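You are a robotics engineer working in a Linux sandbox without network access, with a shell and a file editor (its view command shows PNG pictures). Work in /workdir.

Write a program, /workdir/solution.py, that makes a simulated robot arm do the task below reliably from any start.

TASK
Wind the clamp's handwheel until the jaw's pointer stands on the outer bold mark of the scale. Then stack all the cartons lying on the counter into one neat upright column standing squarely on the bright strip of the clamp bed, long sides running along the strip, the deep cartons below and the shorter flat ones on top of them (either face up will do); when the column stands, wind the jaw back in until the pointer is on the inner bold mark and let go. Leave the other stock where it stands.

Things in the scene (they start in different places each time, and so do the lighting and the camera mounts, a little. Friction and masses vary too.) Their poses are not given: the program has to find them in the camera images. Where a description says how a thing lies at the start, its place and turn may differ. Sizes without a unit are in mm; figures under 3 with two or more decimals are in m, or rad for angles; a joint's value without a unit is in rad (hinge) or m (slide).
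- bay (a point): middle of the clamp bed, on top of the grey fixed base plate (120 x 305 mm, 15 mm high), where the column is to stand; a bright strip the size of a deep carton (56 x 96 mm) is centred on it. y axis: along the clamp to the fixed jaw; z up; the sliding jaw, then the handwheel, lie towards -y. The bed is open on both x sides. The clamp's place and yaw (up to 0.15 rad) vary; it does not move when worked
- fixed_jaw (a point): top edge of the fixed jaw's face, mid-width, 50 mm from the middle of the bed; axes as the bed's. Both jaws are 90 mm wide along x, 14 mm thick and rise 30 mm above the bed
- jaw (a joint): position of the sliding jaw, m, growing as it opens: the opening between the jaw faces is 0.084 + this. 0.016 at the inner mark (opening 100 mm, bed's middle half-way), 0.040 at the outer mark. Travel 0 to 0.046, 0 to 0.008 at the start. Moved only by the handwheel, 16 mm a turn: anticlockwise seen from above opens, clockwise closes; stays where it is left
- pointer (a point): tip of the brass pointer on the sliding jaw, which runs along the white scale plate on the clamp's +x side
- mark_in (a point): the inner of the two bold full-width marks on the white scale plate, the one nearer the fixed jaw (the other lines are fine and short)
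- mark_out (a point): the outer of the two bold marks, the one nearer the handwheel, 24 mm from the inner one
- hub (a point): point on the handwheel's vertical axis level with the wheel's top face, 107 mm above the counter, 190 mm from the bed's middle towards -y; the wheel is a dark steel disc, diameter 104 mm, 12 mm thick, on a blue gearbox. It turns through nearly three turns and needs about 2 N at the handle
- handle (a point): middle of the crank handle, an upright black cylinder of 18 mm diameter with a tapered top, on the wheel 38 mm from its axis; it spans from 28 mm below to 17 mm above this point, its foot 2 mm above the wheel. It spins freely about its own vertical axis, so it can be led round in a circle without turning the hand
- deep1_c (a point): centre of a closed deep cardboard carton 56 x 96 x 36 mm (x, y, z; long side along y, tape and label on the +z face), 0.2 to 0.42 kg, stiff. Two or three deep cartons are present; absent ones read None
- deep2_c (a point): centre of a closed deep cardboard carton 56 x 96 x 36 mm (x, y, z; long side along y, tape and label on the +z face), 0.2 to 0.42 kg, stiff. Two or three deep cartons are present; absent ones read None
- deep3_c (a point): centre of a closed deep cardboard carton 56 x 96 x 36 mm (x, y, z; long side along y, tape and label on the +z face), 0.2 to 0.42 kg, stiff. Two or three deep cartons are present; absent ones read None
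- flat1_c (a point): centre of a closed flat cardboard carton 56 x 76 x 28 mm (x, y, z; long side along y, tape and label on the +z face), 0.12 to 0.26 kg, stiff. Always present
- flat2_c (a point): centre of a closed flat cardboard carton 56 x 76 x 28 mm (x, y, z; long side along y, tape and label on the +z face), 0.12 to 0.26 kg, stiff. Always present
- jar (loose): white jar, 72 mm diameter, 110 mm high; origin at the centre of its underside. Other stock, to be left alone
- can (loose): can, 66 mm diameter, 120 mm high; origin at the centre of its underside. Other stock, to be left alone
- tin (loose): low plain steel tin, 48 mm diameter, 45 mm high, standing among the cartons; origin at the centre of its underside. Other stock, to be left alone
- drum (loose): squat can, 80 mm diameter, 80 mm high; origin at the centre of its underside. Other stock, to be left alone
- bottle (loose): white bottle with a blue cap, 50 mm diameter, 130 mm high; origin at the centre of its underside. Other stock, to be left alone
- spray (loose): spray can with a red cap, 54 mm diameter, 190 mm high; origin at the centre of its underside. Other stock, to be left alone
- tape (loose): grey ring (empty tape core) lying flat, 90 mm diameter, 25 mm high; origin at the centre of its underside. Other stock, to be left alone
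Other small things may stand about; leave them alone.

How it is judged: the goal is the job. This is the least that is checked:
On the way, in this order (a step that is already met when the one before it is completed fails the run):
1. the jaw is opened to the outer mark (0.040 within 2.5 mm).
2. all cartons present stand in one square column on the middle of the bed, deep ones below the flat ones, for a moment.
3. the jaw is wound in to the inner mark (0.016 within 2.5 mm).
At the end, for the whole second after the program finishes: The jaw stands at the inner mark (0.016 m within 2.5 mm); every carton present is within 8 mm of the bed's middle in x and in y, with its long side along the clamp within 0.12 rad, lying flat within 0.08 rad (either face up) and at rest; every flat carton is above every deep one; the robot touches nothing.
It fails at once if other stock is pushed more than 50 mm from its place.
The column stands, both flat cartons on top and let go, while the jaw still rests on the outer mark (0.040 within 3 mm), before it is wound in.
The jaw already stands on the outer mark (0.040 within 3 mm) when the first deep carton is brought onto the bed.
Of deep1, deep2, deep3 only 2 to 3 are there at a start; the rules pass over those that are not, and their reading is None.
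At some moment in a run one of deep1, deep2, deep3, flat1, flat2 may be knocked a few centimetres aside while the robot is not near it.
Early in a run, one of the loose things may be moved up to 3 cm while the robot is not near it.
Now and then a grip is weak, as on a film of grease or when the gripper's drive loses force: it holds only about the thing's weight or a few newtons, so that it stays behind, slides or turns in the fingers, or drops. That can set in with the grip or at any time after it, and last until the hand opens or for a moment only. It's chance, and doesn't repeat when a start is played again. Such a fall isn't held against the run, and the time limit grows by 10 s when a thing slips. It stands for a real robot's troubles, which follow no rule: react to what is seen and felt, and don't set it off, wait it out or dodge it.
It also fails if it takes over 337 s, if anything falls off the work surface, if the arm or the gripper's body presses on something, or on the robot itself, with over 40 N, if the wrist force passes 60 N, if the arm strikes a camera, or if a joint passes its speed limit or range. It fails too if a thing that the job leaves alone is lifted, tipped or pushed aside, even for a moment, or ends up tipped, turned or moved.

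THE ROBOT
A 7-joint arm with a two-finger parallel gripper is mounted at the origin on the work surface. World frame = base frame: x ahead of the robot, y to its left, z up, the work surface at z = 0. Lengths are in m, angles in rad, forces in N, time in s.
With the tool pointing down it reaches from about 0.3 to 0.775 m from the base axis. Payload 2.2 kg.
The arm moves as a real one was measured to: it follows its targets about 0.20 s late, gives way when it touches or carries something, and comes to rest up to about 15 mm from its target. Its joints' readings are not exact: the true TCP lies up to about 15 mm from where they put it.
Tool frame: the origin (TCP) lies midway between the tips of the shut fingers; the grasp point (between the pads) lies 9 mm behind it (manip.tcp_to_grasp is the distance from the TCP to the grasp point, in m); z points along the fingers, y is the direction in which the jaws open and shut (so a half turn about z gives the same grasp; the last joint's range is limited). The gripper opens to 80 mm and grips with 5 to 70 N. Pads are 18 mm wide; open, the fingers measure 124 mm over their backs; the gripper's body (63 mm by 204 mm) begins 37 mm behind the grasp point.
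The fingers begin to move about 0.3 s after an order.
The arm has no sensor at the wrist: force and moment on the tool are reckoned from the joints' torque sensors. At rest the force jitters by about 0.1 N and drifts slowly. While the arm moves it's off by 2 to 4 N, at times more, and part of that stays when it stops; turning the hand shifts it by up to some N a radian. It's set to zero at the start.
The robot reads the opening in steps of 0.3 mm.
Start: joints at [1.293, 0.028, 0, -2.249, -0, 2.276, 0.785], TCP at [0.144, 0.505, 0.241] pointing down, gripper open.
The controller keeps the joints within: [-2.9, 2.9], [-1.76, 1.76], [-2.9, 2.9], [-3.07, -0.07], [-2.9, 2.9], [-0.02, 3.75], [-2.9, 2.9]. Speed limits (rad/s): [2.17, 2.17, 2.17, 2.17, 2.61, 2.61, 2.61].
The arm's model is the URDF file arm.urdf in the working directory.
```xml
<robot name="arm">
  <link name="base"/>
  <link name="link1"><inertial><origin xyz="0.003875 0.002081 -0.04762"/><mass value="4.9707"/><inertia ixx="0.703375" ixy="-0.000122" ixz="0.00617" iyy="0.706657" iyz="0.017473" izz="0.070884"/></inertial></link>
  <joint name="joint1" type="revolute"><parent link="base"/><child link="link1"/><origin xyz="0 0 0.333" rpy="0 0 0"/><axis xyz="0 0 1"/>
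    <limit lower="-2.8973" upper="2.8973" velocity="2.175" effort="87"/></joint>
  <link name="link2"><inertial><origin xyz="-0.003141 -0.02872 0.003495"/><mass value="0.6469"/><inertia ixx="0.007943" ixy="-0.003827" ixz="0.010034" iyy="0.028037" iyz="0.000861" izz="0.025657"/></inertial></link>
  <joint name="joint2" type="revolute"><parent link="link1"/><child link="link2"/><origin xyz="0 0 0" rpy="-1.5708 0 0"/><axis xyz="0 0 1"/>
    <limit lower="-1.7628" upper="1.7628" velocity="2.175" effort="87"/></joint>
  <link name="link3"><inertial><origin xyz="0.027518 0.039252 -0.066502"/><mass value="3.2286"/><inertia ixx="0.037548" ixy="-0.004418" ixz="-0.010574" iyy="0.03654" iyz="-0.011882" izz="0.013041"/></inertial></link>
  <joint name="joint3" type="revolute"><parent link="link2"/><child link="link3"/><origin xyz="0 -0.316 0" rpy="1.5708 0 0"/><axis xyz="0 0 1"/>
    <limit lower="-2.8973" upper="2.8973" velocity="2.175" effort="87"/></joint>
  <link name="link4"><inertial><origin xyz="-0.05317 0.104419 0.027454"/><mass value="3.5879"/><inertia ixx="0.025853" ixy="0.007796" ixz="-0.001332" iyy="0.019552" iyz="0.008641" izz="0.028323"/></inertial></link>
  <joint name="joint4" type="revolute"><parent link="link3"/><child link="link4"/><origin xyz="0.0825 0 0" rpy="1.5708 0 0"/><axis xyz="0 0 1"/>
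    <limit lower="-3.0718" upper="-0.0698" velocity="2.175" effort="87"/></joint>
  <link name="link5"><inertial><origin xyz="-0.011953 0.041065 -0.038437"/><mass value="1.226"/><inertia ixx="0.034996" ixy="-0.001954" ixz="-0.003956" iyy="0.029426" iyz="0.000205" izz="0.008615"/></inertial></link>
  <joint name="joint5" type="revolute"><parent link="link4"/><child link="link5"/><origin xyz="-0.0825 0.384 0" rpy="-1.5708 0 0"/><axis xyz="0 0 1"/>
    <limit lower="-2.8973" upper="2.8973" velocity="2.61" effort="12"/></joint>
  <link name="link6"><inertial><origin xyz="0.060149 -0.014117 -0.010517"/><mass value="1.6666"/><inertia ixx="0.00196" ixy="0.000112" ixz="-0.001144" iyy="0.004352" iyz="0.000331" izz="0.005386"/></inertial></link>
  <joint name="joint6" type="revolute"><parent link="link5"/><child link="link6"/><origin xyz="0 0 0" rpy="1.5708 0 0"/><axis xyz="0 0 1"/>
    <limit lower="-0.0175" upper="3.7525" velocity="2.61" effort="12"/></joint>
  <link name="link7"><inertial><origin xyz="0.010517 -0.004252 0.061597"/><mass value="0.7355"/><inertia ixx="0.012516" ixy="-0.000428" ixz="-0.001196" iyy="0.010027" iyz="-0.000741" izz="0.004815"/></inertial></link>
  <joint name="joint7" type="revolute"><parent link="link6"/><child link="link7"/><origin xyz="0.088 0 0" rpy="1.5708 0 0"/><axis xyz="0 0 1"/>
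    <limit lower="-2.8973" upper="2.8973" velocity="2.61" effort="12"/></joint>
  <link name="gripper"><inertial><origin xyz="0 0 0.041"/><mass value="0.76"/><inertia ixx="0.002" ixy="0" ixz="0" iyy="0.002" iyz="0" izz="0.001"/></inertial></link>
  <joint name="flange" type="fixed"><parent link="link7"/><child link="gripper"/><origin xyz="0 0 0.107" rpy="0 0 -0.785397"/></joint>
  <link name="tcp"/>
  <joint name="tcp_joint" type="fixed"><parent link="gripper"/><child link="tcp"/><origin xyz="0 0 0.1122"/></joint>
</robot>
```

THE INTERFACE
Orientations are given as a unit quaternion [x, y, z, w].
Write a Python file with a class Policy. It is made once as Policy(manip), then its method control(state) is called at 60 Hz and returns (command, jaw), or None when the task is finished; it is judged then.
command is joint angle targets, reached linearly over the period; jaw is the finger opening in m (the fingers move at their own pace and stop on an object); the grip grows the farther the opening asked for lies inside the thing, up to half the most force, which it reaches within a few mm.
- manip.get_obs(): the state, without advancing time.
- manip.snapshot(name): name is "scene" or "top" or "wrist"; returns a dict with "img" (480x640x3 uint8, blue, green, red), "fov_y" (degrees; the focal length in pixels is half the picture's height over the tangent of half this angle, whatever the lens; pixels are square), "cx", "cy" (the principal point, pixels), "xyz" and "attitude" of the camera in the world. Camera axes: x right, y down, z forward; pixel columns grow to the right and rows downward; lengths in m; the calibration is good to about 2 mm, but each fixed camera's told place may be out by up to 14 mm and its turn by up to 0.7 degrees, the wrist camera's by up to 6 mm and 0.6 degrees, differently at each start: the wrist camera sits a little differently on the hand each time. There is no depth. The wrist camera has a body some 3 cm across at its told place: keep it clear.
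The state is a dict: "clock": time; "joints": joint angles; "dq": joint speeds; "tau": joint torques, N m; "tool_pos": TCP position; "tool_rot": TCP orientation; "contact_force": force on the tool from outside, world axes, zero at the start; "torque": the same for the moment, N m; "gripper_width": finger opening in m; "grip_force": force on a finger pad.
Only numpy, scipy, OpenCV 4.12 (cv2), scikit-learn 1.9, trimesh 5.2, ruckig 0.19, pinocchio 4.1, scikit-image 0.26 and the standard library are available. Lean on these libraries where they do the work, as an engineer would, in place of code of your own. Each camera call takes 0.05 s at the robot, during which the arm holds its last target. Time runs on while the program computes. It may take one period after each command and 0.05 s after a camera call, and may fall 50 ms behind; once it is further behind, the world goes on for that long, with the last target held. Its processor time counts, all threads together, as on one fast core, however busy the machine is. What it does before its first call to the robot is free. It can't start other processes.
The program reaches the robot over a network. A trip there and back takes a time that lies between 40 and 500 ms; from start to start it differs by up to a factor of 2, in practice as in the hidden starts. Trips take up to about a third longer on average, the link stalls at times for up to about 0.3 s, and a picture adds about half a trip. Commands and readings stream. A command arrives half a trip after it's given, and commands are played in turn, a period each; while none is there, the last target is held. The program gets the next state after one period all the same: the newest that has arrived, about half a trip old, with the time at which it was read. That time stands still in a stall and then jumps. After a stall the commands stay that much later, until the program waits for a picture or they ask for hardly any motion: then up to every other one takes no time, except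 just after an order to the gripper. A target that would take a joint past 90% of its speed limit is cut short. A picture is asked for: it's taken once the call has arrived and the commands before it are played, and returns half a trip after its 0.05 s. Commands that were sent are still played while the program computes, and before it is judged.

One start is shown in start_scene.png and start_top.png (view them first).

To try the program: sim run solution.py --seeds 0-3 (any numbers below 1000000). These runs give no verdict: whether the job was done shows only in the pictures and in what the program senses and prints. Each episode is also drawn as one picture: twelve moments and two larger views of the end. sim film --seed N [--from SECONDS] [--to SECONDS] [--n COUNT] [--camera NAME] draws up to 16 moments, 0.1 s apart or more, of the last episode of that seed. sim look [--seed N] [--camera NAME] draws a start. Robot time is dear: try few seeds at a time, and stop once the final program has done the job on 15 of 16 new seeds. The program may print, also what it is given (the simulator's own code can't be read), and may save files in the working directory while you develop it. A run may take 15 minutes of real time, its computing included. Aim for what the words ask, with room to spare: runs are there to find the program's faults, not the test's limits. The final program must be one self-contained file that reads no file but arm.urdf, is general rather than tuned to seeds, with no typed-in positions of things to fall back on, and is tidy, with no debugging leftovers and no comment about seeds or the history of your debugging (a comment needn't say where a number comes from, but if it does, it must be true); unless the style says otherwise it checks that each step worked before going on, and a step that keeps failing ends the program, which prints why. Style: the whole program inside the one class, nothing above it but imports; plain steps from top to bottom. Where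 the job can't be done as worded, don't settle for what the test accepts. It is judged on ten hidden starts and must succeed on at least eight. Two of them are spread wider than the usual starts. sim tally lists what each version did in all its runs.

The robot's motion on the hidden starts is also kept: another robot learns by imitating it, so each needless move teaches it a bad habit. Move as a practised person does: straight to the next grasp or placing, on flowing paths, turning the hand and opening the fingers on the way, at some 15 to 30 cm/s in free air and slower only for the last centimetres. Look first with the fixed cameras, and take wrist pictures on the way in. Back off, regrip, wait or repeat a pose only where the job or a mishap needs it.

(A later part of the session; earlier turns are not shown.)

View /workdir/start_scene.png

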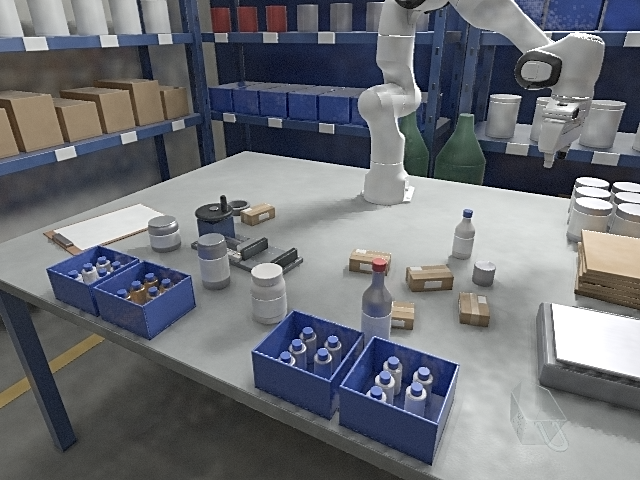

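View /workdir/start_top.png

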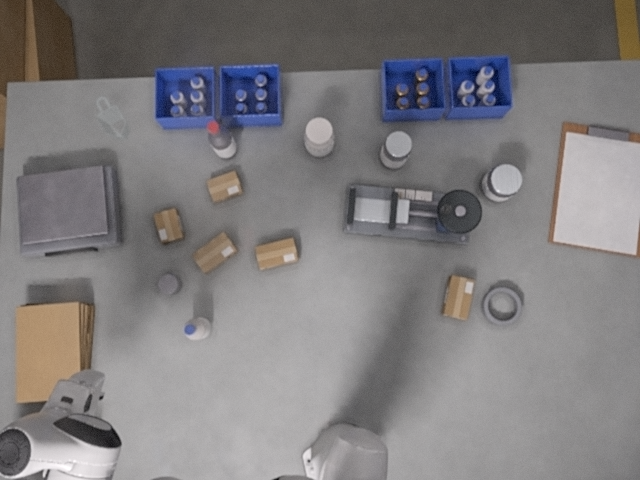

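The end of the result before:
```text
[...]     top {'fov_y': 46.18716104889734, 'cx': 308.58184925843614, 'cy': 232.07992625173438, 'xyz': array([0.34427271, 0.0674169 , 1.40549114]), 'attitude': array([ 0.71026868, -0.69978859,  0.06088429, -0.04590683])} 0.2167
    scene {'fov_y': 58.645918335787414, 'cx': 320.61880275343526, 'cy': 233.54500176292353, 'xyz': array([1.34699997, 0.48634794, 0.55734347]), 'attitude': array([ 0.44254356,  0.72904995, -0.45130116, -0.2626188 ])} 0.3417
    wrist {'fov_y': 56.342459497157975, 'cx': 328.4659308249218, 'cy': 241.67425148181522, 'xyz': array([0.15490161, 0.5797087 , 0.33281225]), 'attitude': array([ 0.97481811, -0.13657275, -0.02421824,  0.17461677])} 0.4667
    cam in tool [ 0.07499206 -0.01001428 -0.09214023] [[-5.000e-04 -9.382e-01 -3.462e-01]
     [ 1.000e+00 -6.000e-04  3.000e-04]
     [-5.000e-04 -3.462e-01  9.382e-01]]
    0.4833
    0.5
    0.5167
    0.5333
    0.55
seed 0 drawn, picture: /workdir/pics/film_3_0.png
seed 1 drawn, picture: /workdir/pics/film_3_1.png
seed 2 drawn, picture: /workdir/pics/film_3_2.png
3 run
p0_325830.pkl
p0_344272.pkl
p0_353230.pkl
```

```bash
cd /workdir; mv data/p0_353230.pkl data/s0.pkl; mv data/p0_325830.pkl data/s1.pkl; mv data/p0_344272.pkl data/s2.pkl
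cat > u.py <<'E'
import numpy as np, cv2, pickle
from scipy.spatial.transform import Rotation as R
np.set_printoptions(precision=4,suppress=True,linewidth=160)
def K(s): return 240/np.tan(np.radians(s['fov_y'])/2)
def proj(s,P):
    c=(np.asarray(P)-s['xyz'])@R.from_quat(s['attitude']).as_matrix()
    return c[...,:2]/c[...,2:]*K(s)+[s['cx'],s['cy']]
def back(s,uv,z):
    uv=np.asarray(uv,float); d=np.concatenate([(uv-[s['cx'],s['cy']])/K(s),np.ones(uv.shape[:-1]+(1,))],-1)@R.from_quat(s['attitude']).as_matrix().T
    return s['xyz']+d*((z-s['xyz'][2])/d[...,2:])
def load(f): return pickle.load(open(f,'rb'))
E
python -c "
from u import *
o=[]
for i,h in enumerate([(417,192),(383,263),(458,205)]):
    s=load(f'data/s{i}.pkl')['top']; print(back(s,h,.107))
    o.append(cv2.resize(s['img'][h[1]-45:h[1]+55,h[0]-130:h[0]+40],None,fx=5,fy=5,interpolation=cv2.INTER_CUBIC))
s=load('data/s0.pkl')['top'];print(back(s,[(333,190),(229,207),(157,252),(212,280),(128,302),(437,275)],.03))
o.append(cv2.resize(s['img'][230:330,90:260],None,fx=5,fy=5,interpolation=cv2.INTER_CUBIC))
cv2.imwrite('m.png',np.vstack([np.hstack(o[:2]),np.hstack(o[2:])]))"
```

View /workdir/m.png

```text
[ 0.6262 -0.2136  0.107 ]
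[ 0.447 -0.106  0.107]
[ 0.613  -0.3115  0.107 ]
[[ 0.6503 -0.0239  0.03  ]
 [ 0.6114  0.2298  0.03  ]
 [ 0.5035  0.4021  0.03  ]
 [ 0.4346  0.2692  0.03  ]
 [ 0.3851  0.4679  0.03  ]
 [ 0.4396 -0.2686  0.03  ]]
```

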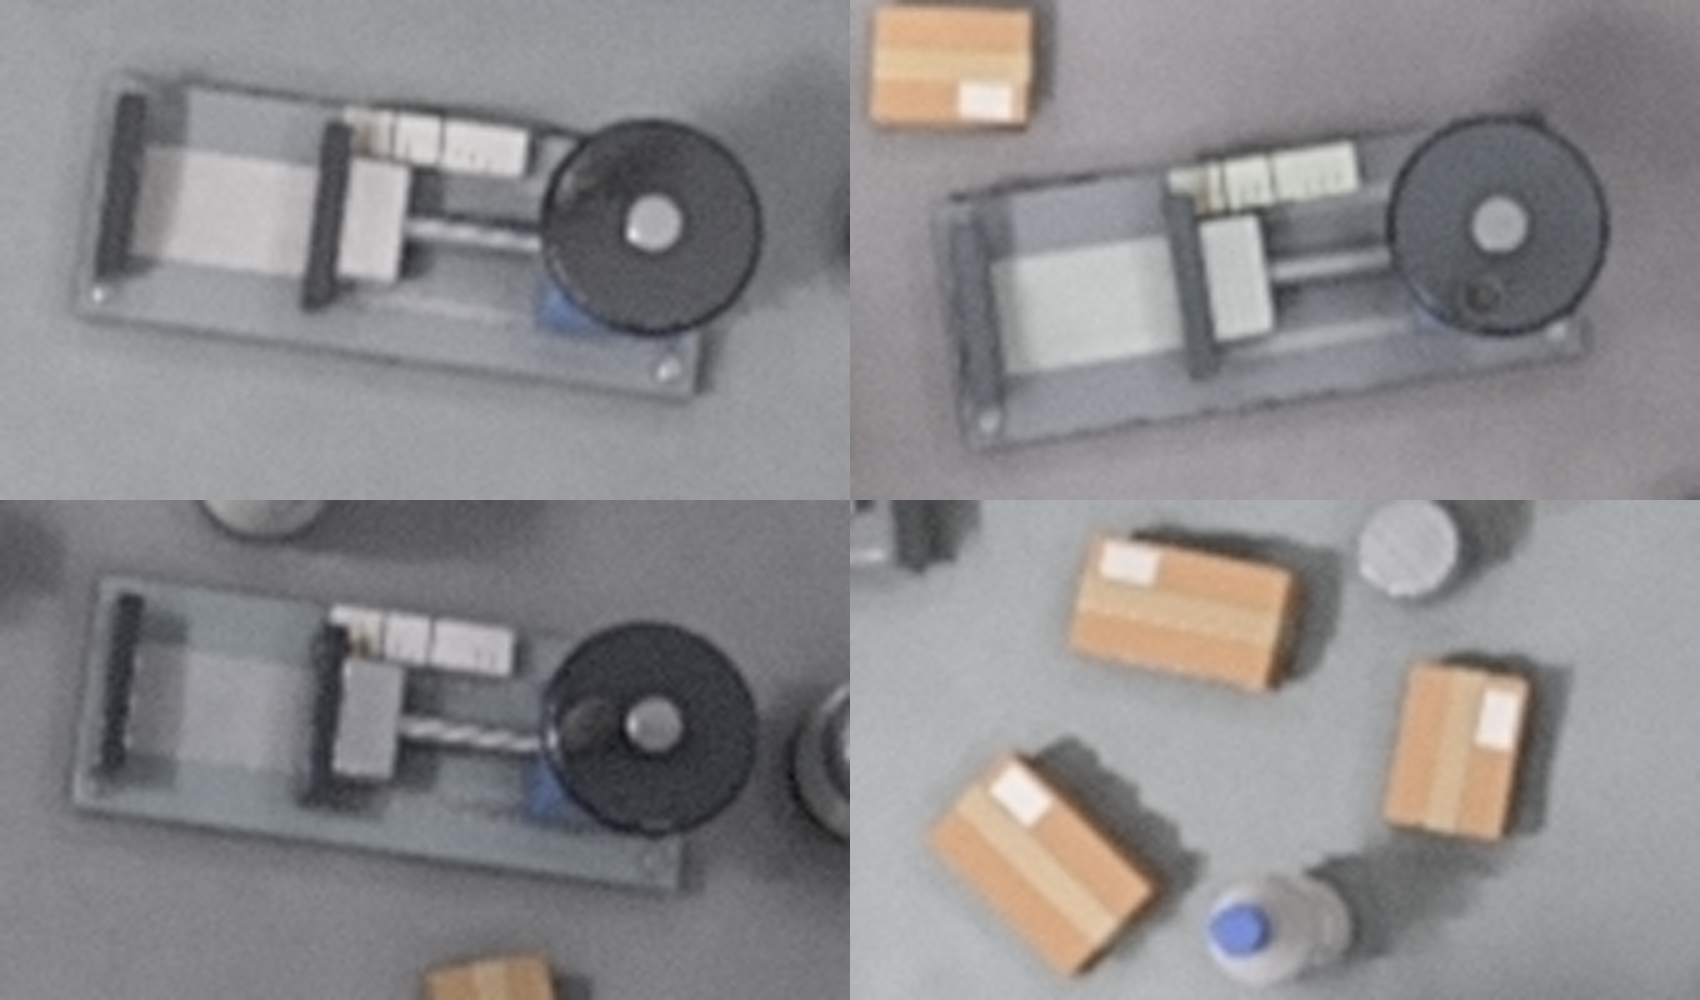

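```bash
cd /workdir; cat > probe1.py <<'E'
import numpy as np, pickle, pinocchio as pin
from scipy.spatial.transform import Rotation as R
class Policy:
    def __init__(s,m):
        s.m=m; s.g=s.run(); s.mod=pin.buildModelFromUrdf('arm.urdf'); s.dat=s.mod.createData(); s.f=s.mod.getFrameId('tcp'); s.log=[]; s.pics=[]; s.jaw=.08
    def control(s,st):
        s.st=st
        r=next(s.g,None)
        if r is not None: s.log.append((dict(st),r[0].copy(),s.p.copy()))
        return r
    def ik(s,p):
        Rd=R.from_euler('xyz',[np.pi,0,p[3]]).as_matrix(); q=s.q
        for i in range(3):
            J=pin.computeFrameJacobian(s.mod,s.dat,q,s.f,pin.LOCAL_WORLD_ALIGNED); pin.framesForwardKinematics(s.mod,s.dat,q); T=s.dat.oMf[s.f]
            e=np.r_[p[:3]-T.translation,pin.log3(Rd@T.rotation.T),-q[2]]
            q=q+np.linalg.solve(np.vstack([J,np.eye(7)[2]]),e)
        s.q=q; return q
    def go(s,p,hold=60):
        p=np.array(p); a=s.p.copy(); n=int(60*max(.7,np.linalg.norm(p[:3]-a[:3])/.18,abs(p[3]-a[3])/.9))
        for i in range(1,n+hold+1):
            t=min(1,i/n); s.p=a+(p-a)*t**3*(10-15*t+6*t*t); yield s.ik(s.p),s.jaw
    def pic(s):
        d=s.m.snapshot('wrist'); d['st']=s.m.get_obs(); d['p']=s.p.copy(); s.pics.append(d)
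        print(len(s.pics)-1,s.p.round(3),((d['st']['tool_pos']-s.p[:3])*1e3).round(1),((d['st']['joints']-s.q)*1e3).round(1),d['st']['contact_force'].round(1))
    def run(s):
        s.q=np.array(s.st['joints']); s.p=np.r_[s.st['tool_pos'],1.293]
        h=np.pi/2-.1
        for p in [(.385,.468,.24,.8),(.5035,.4021,.22,1.4),(.5035,.4021,.11,1.4),(.5,.3,.26,1.4),(.63,-.15,.28,0),(.63,-.17,.21,0),(.63,-.17,.24,.7),(.63,-.17,.24,h),(.645,-.04,.22,h),(.645,-.04,.15,h),(.645,-.04,.09,h),(.645,-.04,.15,h),(.645,-.08,.10,h),(.645,-.08,.2,h),(.645,-.08,.2,3.0),(.645,-.08,.2,0),(.645,-.12,.2,-1.6),(.63,-.21,.2,-.1),(.44,-.2686,.2,h),(.44,-.2686,.11,h)]:
            yield from s.go(p); s.pic()
        for w in (.056,.018,0):
            s.jaw=w; yield from s.go(s.p,30); s.pic()
        pickle.dump((s.log,s.pics),open('data/p1.pkl','wb'))
E
sim run probe1.py --seeds 0; python -c "
from u import *
l,p=load('data/p1.pkl'); im=[x['img'] for x in p]+[p[0]['img']]
for k in range(2): cv2.imwrite(f'm{k}.png',np.vstack([np.hstack(im[12*k+3*r:12*k+3*r+3]) for r in range(4)]))"
```

View /workdir/m0.png

View /workdir/m1.png

```text
seed 0: ran (51.93 s, 0.07 s of it while the program computed)
  peaks (forces smoothed over 0.04 s; joint_speed as a share of its limit): {'wrist_N': 2.46, 'joint_speed': 0.72}
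  printed:
    0 [0.385 0.468 0.24  0.8  ] [ 0.1 -4.3 -3. ] [  2.4 -10.8  -7.  -26.7   0.   26.8 -16.9] [ 2.8  0.2 -2.6]
    1 [0.503 0.402 0.22  1.4  ] [-1.4 -2.6 -3. ] [ -1.2  -9.7  -0.6 -26.2  -0.   27.8  16.4] [-1.5  0.4 -1.8]
    2 [0.503 0.402 0.11  1.4  ] [-1.4 -2.6 -6. ] [-1.2  9.2 -0.6  0.5  0.  -3.7 16.3] [-1.4 -0.1 -1.6]
    3 [0.5  0.3  0.26 1.4 ] [ 4.2  1.2 -3.4] [ 1.  14.9 -2.9 10.6  0.   6.4 16.4] [ 1.1  2.4 -0.8]
    4 [ 0.63 -0.15  0.28  0.  ] [-3.  -0.6 -3.3] [  7.9 -12.2 -10.1 -29.2  -0.   27.8 -15.3] [ 1.3 -3.8 -2.6]
    5 [ 0.63 -0.17  0.21  0.  ] [-1.3  0.1 -5.2] [ 9.4 10.7 -9.8  5.8  0.  -9.6 14.5] [ 3.1 -4.4  0.4]
    6 [ 0.63 -0.17  0.24  0.7 ] [ 2.4 -0.3 -6.6] [ 9.4  9.  -9.1 -6.5  0.  25.4 18. ] [ 1.6 -1.8 -0.9]
    7 [ 0.63  -0.17   0.24   1.471] [ 2.4 -0.2 -6.6] [ 9.4  9.  -9.  -6.5  0.  25.4 18.1] [-1.5 -1.  -1.3]
    8 [ 0.645 -0.04   0.22   1.471] [-0.4  0.7 -0. ] [ -0.    4.9   1.1  10.3  -0.  -17.2  -9.5] [-0.   0.4 -1.3]
    9 [ 0.645 -0.04   0.15   1.471] [-1.4  0.8 -4.8] [-0.   9.6  1.1  5.1  0.  -8.5 -9.5] [-1.   1.3  0.1]
    10 [ 0.645 -0.04   0.09   1.471] [-3.4  1.  -4.1] [-0.   4.1  1.1 -2.3  0.  -6.2 -9.5] [-1.3  1.1 -0.1]
    11 [ 0.645 -0.04   0.15   1.471] [ 3.9  0.5 -3.6] [-0.  10.9  1.1  4.4  0.  18.4 -9.5] [-1.5 -0.4  0. ]
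    12 [ 0.645 -0.08   0.1    1.471] [-4.6 -0.5 -2.8] [-0.5 -1.5 -1.1 -8.1 -0.  -5.5 16.5] [-2.8 -0.6 -1. ]
    13 [ 0.645 -0.08   0.2    1.471] [ 3.  -1.4 -1. ] [-0.5  4.2 -1.1  0.6  0.  15.7 16.4] [-1.   0.8 -0.7]
    14 [ 0.645 -0.08   0.2    3.   ] [ 2.7 -1.4 -1.2] [-0.5  4.2 -1.1  0.6  0.  14.2 16.6] [-5.9 -4.9 -0.2]
    15 [ 0.645 -0.08   0.2    0.   ] [ 2.6 -1.4 -1.2] [ -0.5   4.2  -1.1   0.6  -0.   14.2 -15. ] [ 3.  -5.3 -0.8]
    16 [ 0.645 -0.12   0.2   -1.6  ] [-3.4  1.7 -2.5] [  2.8 -11.3  -1.3 -27.3   0.   24.5 -13.2] [ 0.8 -9.7 -1.2]
    17 [ 0.63 -0.21  0.2  -0.1 ] [-2.6  2.4 -2.4] [  3.5 -12.   -1.3 -28.5  -0.   27.3  18.9] [ 2.9 -2.9 -0.8]
    18 [ 0.44  -0.269  0.2    1.471] [ 4.1 -0.5 -4.7] [  6.2  25.5  -2.9  24.1   0.  -15.9  19.5] [-0.7 -0.8 -1.4]
    19 [ 0.44  -0.269  0.11   1.471] [-2.2  3.2 -4.1] [ 6.2  5.8 -2.9 -1.7  0.  -6.  19.4] [-2.   2.2 -0.3]
    20 [ 0.44  -0.269  0.11   1.471] [-2.2  3.1 -4.1] [ 6.2  5.7 -2.9 -1.7  0.  -5.9 19.4] [-1.9  2.  -0.2]
    21 [ 0.44  -0.269  0.11   1.471] [-2.2  3.2 -4.1] [ 6.2  5.7 -2.9 -1.8  0.  -5.9 19.4] [-1.9  2.2 -0.2]
    22 [ 0.44  -0.269  0.11   1.471] [-2.2  3.2 -4.1] [ 6.2  5.7 -2.9 -1.7  0.  -6.  19.4] [-1.6  2.1 -0.3]
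seed 0 drawn, picture: /workdir/pics/film_4_0.png
1 run
```

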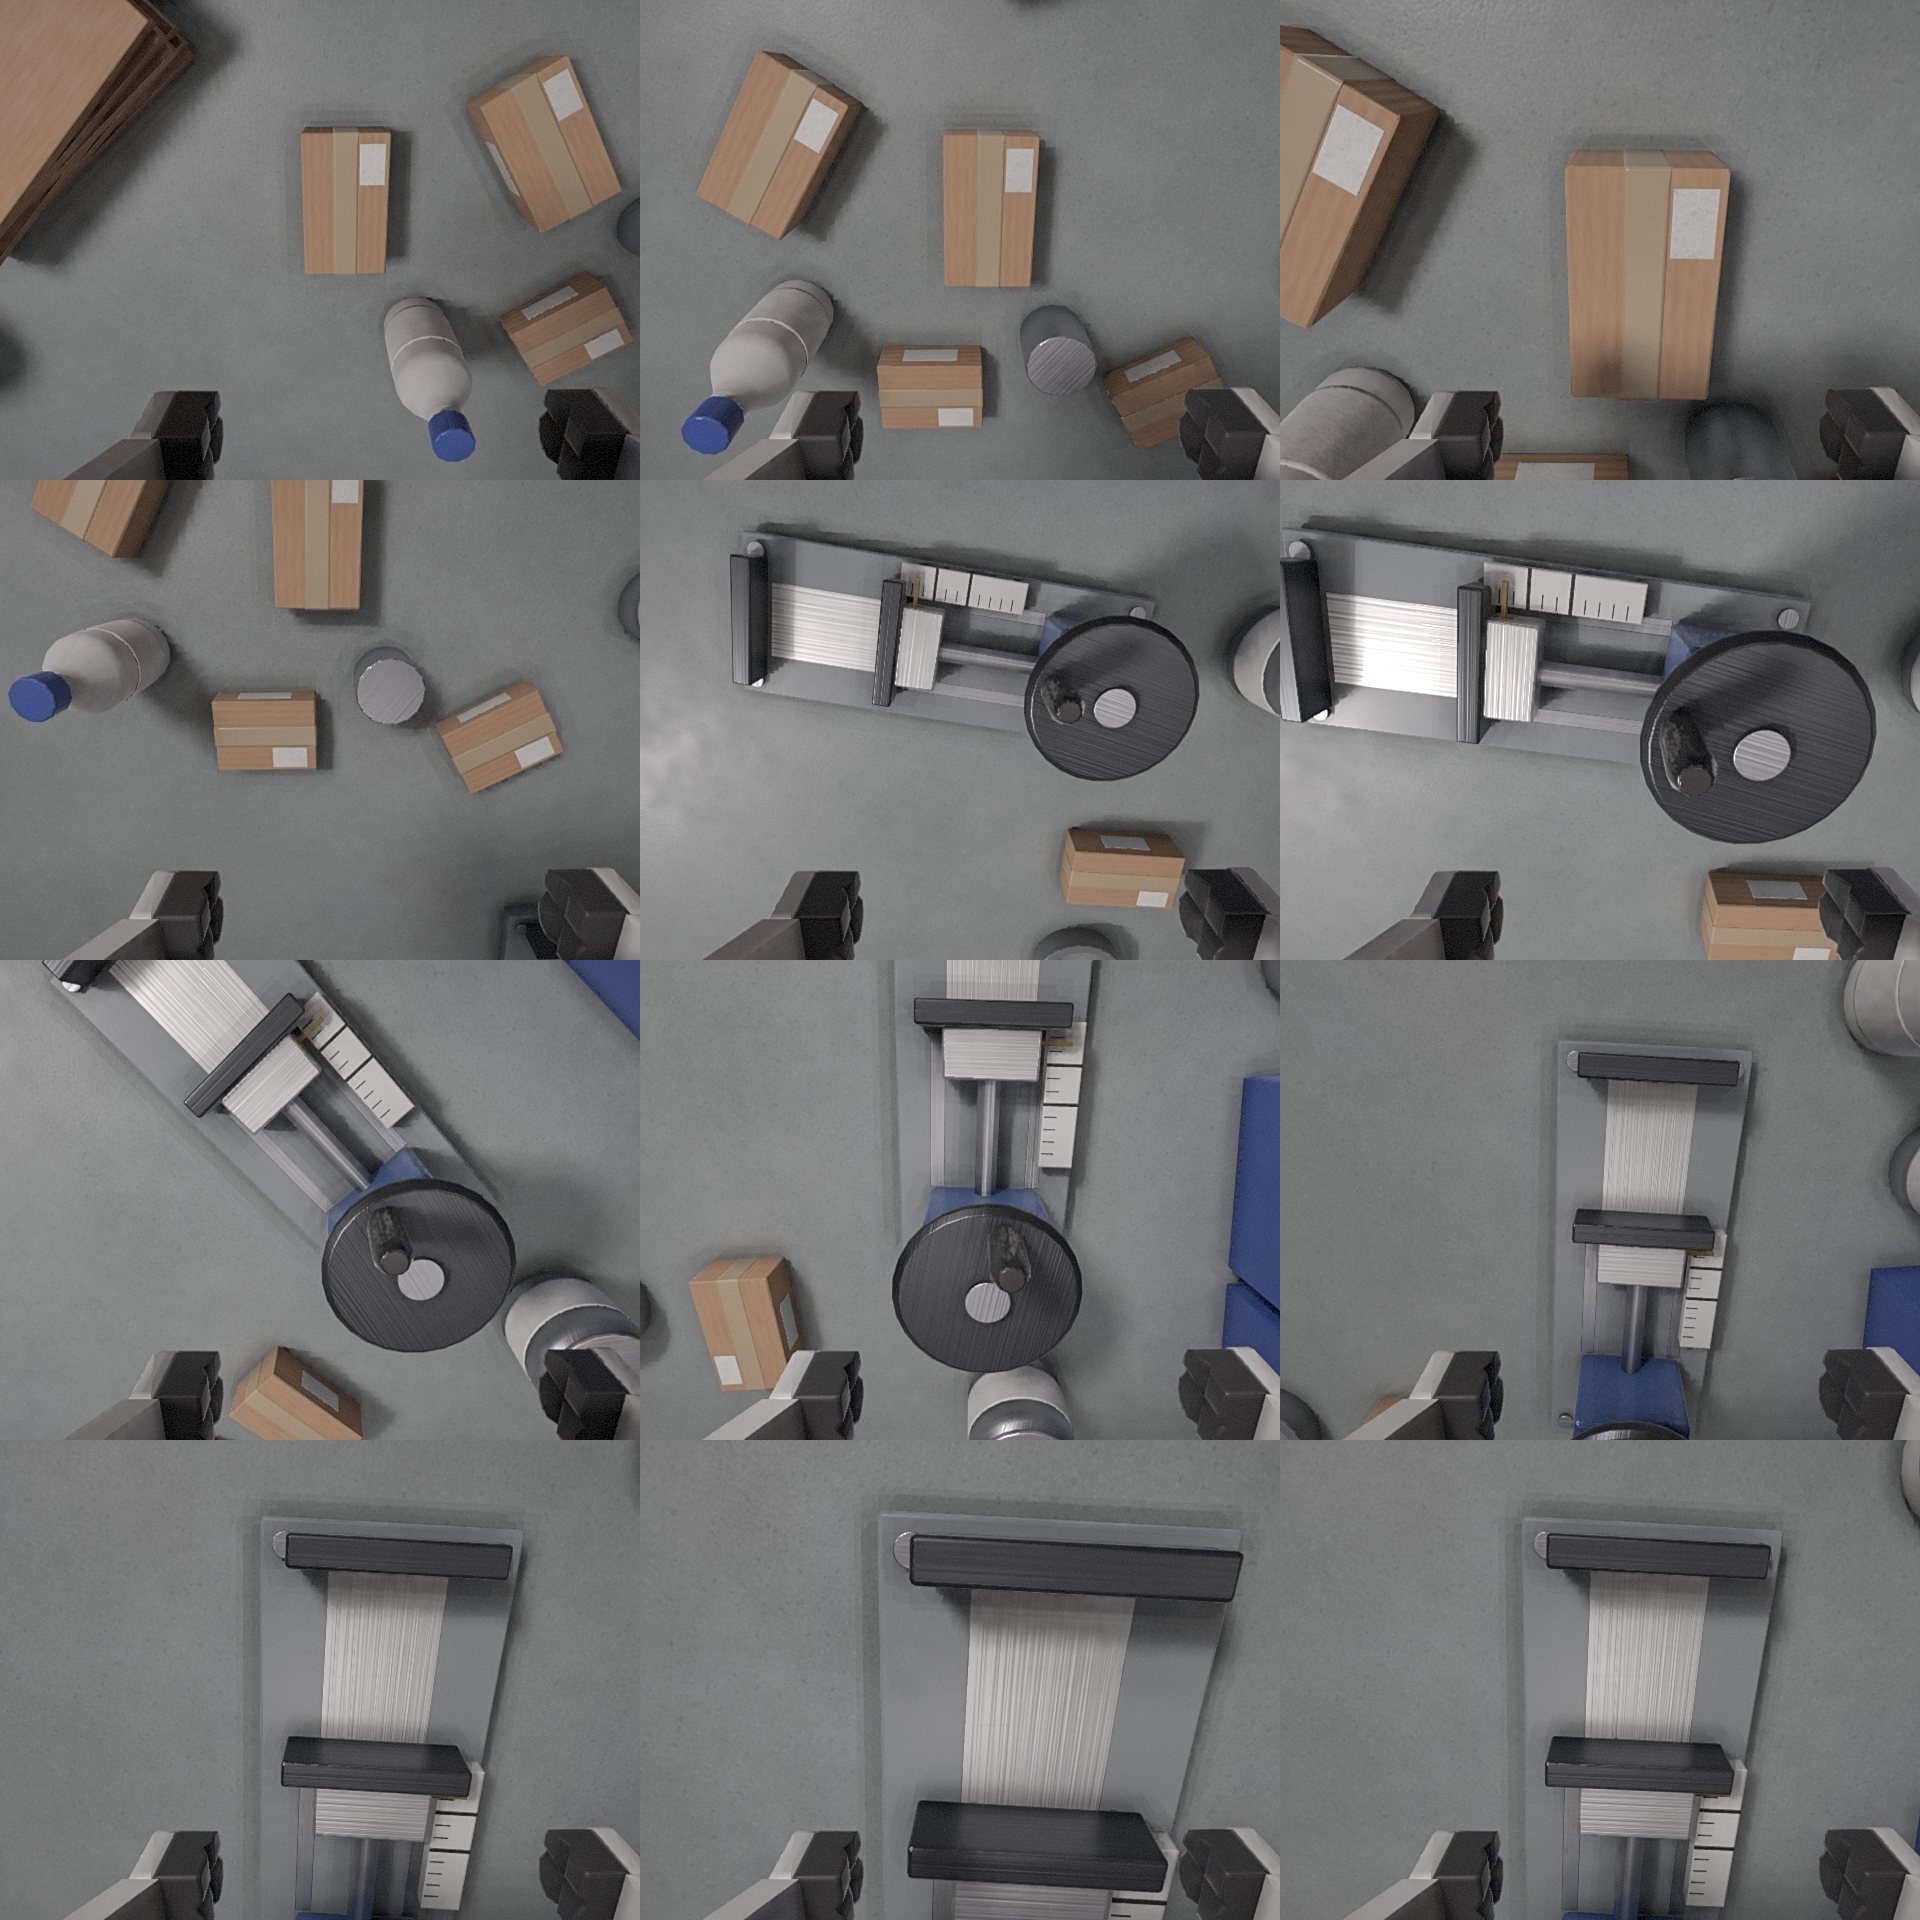

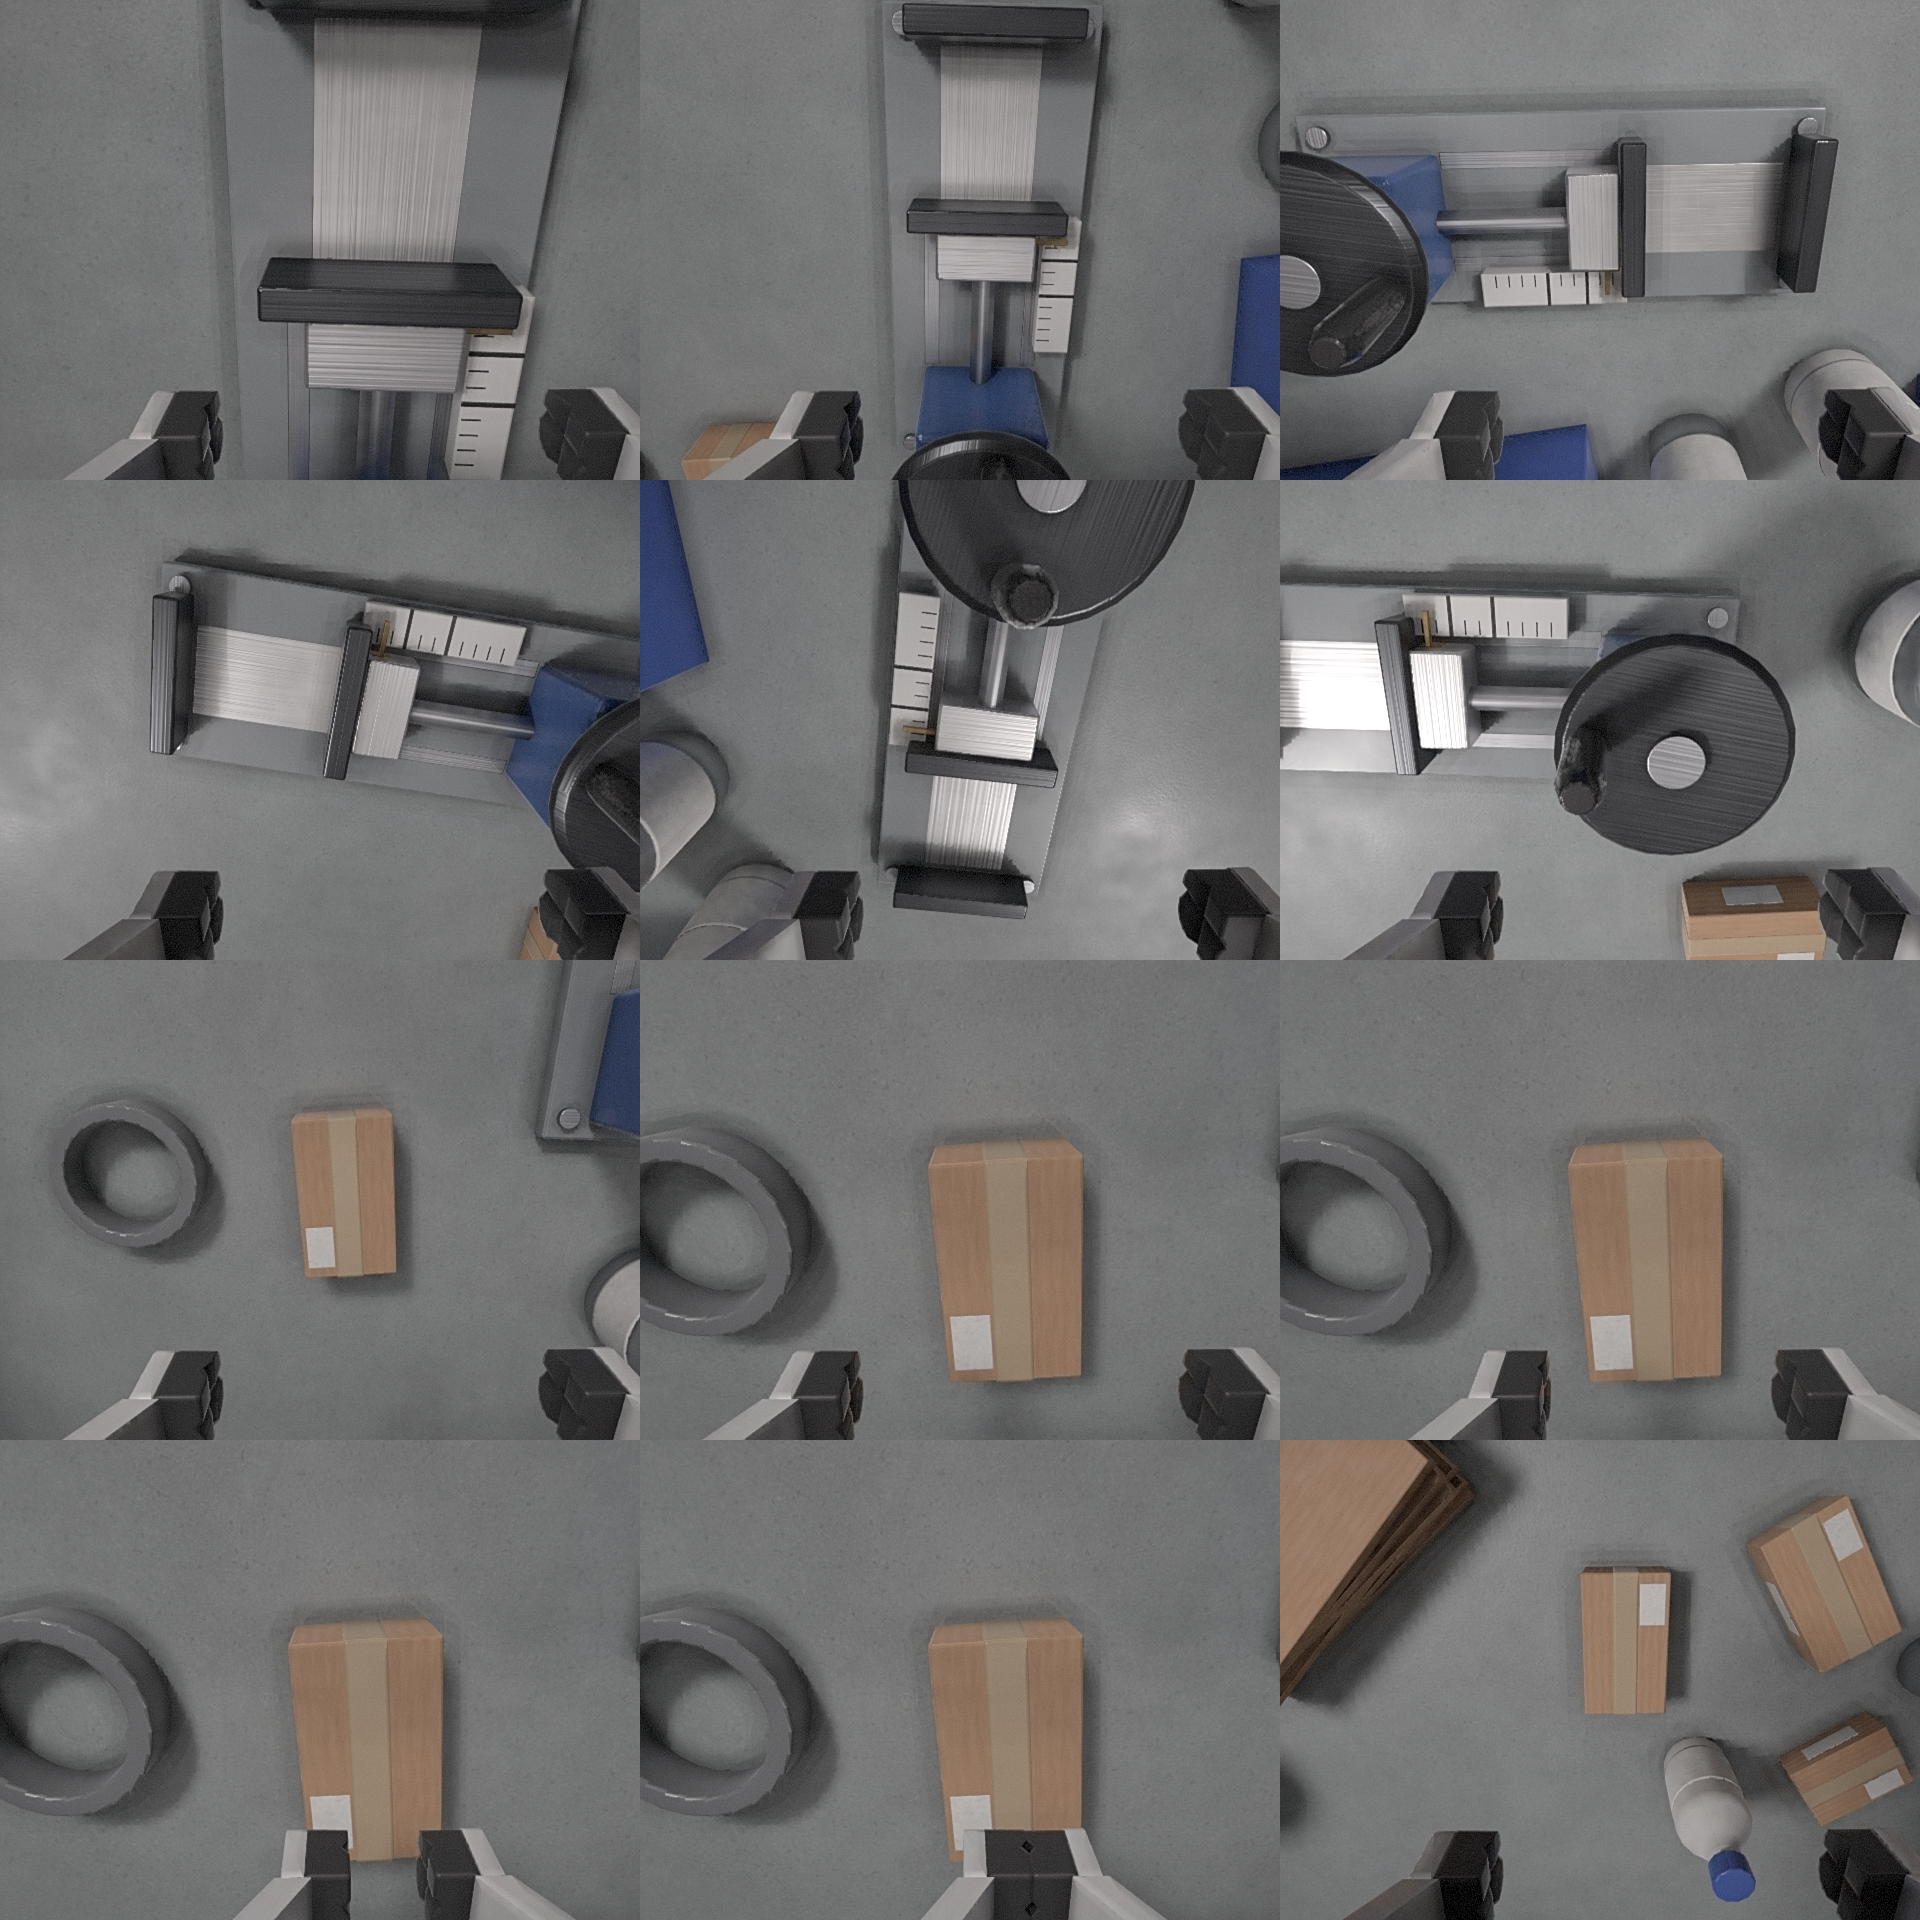

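```bash
cd /workdir; python -c "import matplotlib; print(matplotlib.__version__)"; cat >> u.py <<'E'
def plot(rows,f='m.png',W=1800,H=200):
    o=[]
    for name,t,ys in rows:
        im=np.full((H,W,3),255,np.uint8); lo=min(np.min(y) for y in ys); hi=max(np.max(y) for y in ys)+1e-9
        X=lambda v:(np.asarray(v)-t[0])/(t[-1]-t[0])*(W-1); Y=lambda v:(hi-np.asarray(v))/(hi-lo)*(H-10)+5
        st=max(1,int((t[-1]-t[0])/25))
        for k in range(int(t[0])+1,int(t[-1])+1,st): cv2.line(im,(int(X(k)),0),(int(X(k)),H),(225,)*3); cv2.putText(im,str(k),(int(X(k)),H-3),0,.4,(90,)*3)
        cv2.line(im,(0,int(Y(0))),(W,int(Y(0))),(150,)*3)
        for y,c in zip(ys,[(0,0,220),(0,150,0),(220,0,0),(0,0,0),(200,0,200)]): cv2.polylines(im,[np.c_[X(t),Y(y)].astype(np.int32)],False,c,1,cv2.LINE_AA)
        cv2.putText(im,f'{name} [{lo:.3f},{hi:.3f}]',(5,15),0,.5,(0,0,0)); im[-1]=0; o.append(im)
    cv2.imwrite(f,np.vstack(o))
E
cat > ident.py <<'E'
from u import *
import pinocchio as pin
from scipy.optimize import least_squares
from scipy.ndimage import gaussian_filter1d as gf
l,p=load('data/p1.pkl'); m=pin.buildModelFromUrdf('arm.urdf'); d=m.createData(); f=m.getFrameId('gripper')
t=np.array([x[0]['clock'] for x in l]); q=np.array([x[0]['joints'] for x in l]); dq=gf(np.array([x[0]['dq'] for x in l]),1,axis=0); c=np.array([x[1] for x in l])
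ddq=gf(dq,2,axis=0,order=1)*60
J=np.array([pin.computeFrameJacobian(m,d,x,f,pin.LOCAL_WORLD_ALIGNED) for x in q])
I=np.array([pin.rnea(m,d,a,b,e).copy()-pin.computeGeneralizedGravity(m,d,a) for a,b,e in zip(q,dq,ddq)])
ok=np.abs(dq)>.03
for lag in range(1,8):
    e=np.roll(c,lag,0)-q
    def tq(x):
        Kq,Dq,F,A=x[:7],x[7:14],x[14:21],x[25:32]; Kx=np.repeat(x[21:23],3); Dx=np.repeat(x[23:25],3)
        w=Kx*np.einsum('nij,nj->ni',J,e)-Dx*np.einsum('nij,nj->ni',J,dq)
        return np.einsum('nij,ni->nj',J,w)+Kq*e-Dq*dq-I-A*ddq
    x0=np.r_[40,30,50,25,35,25,10,4,6,5,5,3,2,1,[.5]*7,400,15,37,2,[.1]*7,[0]*7]
    r=least_squares(lambda x:np.r_[(tq(x)-x[14:21]*np.sign(dq)-x[32:])[ok],(x[:7]-x0[:7])*5,(x-x0)*.001],x0,loss='soft_l1',f_scale=.1)
    print(lag,r.cost,r.x[:7],r.x[7:14],'\n  F',r.x[14:21],r.x[21:25],r.x[25:32],r.x[32:])
    if lag==3: T=tq(r.x)
plot([(f'j{j+1}',t,[T[:,j],np.sign(dq[:,j])*(abs(dq[:,j])>.008)*.5]) for j in range(7)])
E
python ident.py
```

View /workdir/m.png

```text
1 98.30972941488601 [39.9293 18.2419 49.9999 15.3163 35.     24.9723  0.6817] [ 13.0861   5.9864 -37.3611   5.7798   3.       3.6646   0.146 ] 
  F [0.5037 0.423  1.2836 0.3477 0.5    0.6967 0.0016] [55.4618 -0.5917  2.5302 -0.1195] [-0.3029 -0.7866  0.9919  0.6251  0.1     0.6793 -0.001 ] [ 0.2151 -0.3182 -0.156   0.268   0.     -0.0692  0.0013]
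2 92.70902093704518 [39.9662 28.8097 49.9999 24.9299 35.     24.9762  0.856 ] [ 13.3492   8.771  -53.6945   8.654    3.       3.5034   0.1939] 
  F [0.6072 0.6313 2.0605 0.574  0.5    0.6514 0.0031] [62.9749 -0.7648  0.3933 -0.1702] [-0.3931 -0.4489  0.1248  0.9106  0.1     0.6313 -0.001 ] [ 0.2882 -0.4135  0.0199  0.3316  0.     -0.0766  0.003 ]
3 87.139228193006 [39.9747 29.9635 49.9999 24.9662 35.     24.9785  1.2482] [ 12.5446   8.8135 -49.8283   8.3737   3.       3.4779   0.2724] 
  F [0.6433 0.647  1.9201 0.5873 0.5    0.6098 0.004 ] [74.3025 -1.1581  2.2973 -0.2514] [-0.4581 -0.436   0.1065  0.8222  0.1     0.5785 -0.0006] [ 0.3222 -0.4499  0.0166  0.349  -0.     -0.0827  0.0039]
4 82.33480729807766 [39.9792 29.978  49.9999 24.9751 35.     24.98    1.9946] [ 11.6396   8.5627 -45.2617   8.0779   3.       3.4418   0.4069] 
  F [0.6248 0.6366 1.7318 0.5978 0.5    0.5629 0.005 ] [87.5042 -1.9088  4.6655 -0.3895] [-0.52   -0.4757  0.1348  0.729   0.1     0.5214  0.0002] [ 0.3029 -0.4869 -0.0064  0.3718  0.     -0.0883  0.0045]
5 78.35612183141045 [39.9824 29.9846 49.9999 24.9801 35.     24.9809  3.4313] [ 10.7265   8.23   -40.5573   7.7793   3.       3.3853   0.6448] 
  F [0.6156 0.6285 1.5083 0.6085 0.5    0.5073 0.0068] [101.0634  -3.3537   7.029   -0.6324] [-0.5901 -0.5461  0.1935  0.6273  0.1     0.4645  0.0015] [ 0.3019 -0.5276 -0.0552  0.3973 -0.     -0.0939  0.0054]
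6 75.24882706540834 [39.9849 29.989  49.9999 24.9835 35.     24.9813  6.061 ] [  9.7071   7.7684 -37.6556   7.4876   3.       3.307    1.0488] 
  F [0.5571 0.6226 1.3133 0.6204 0.5    0.4378 0.0109] [113.3196  -5.9949   9.0619  -1.0438] [-0.6962 -0.6484  0.2675  0.5164  0.1     0.4136  0.0033] [ 0.2512 -0.5621 -0.1282  0.4242 -0.     -0.0998  0.0074]
7 73.11524327330524 [39.9874 29.9924 49.9999 24.9852 35.     24.9815  9.6652] [  8.6127   7.2903 -38.5706   7.1812   3.       3.2028   1.533 ] 
  F [0.4588 0.588  1.2223 0.6314 0.5    0.3613 0.0173] [120.4241  -9.6119  10.2153  -1.5371] [-0.8421 -0.7933  0.439   0.4037  0.1     0.3725  0.0051] [ 0.1679 -0.5824 -0.2238  0.4453 -0.     -0.1071  0.0106]
Traceback (most recent call last):
  File "<string>", line 1, in <module>
    import matplotlib; print(matplotlib.__version__)
    ^^^^^^^^^^^^^^^^^
ModuleNotFoundError: No module named 'matplotlib'
```

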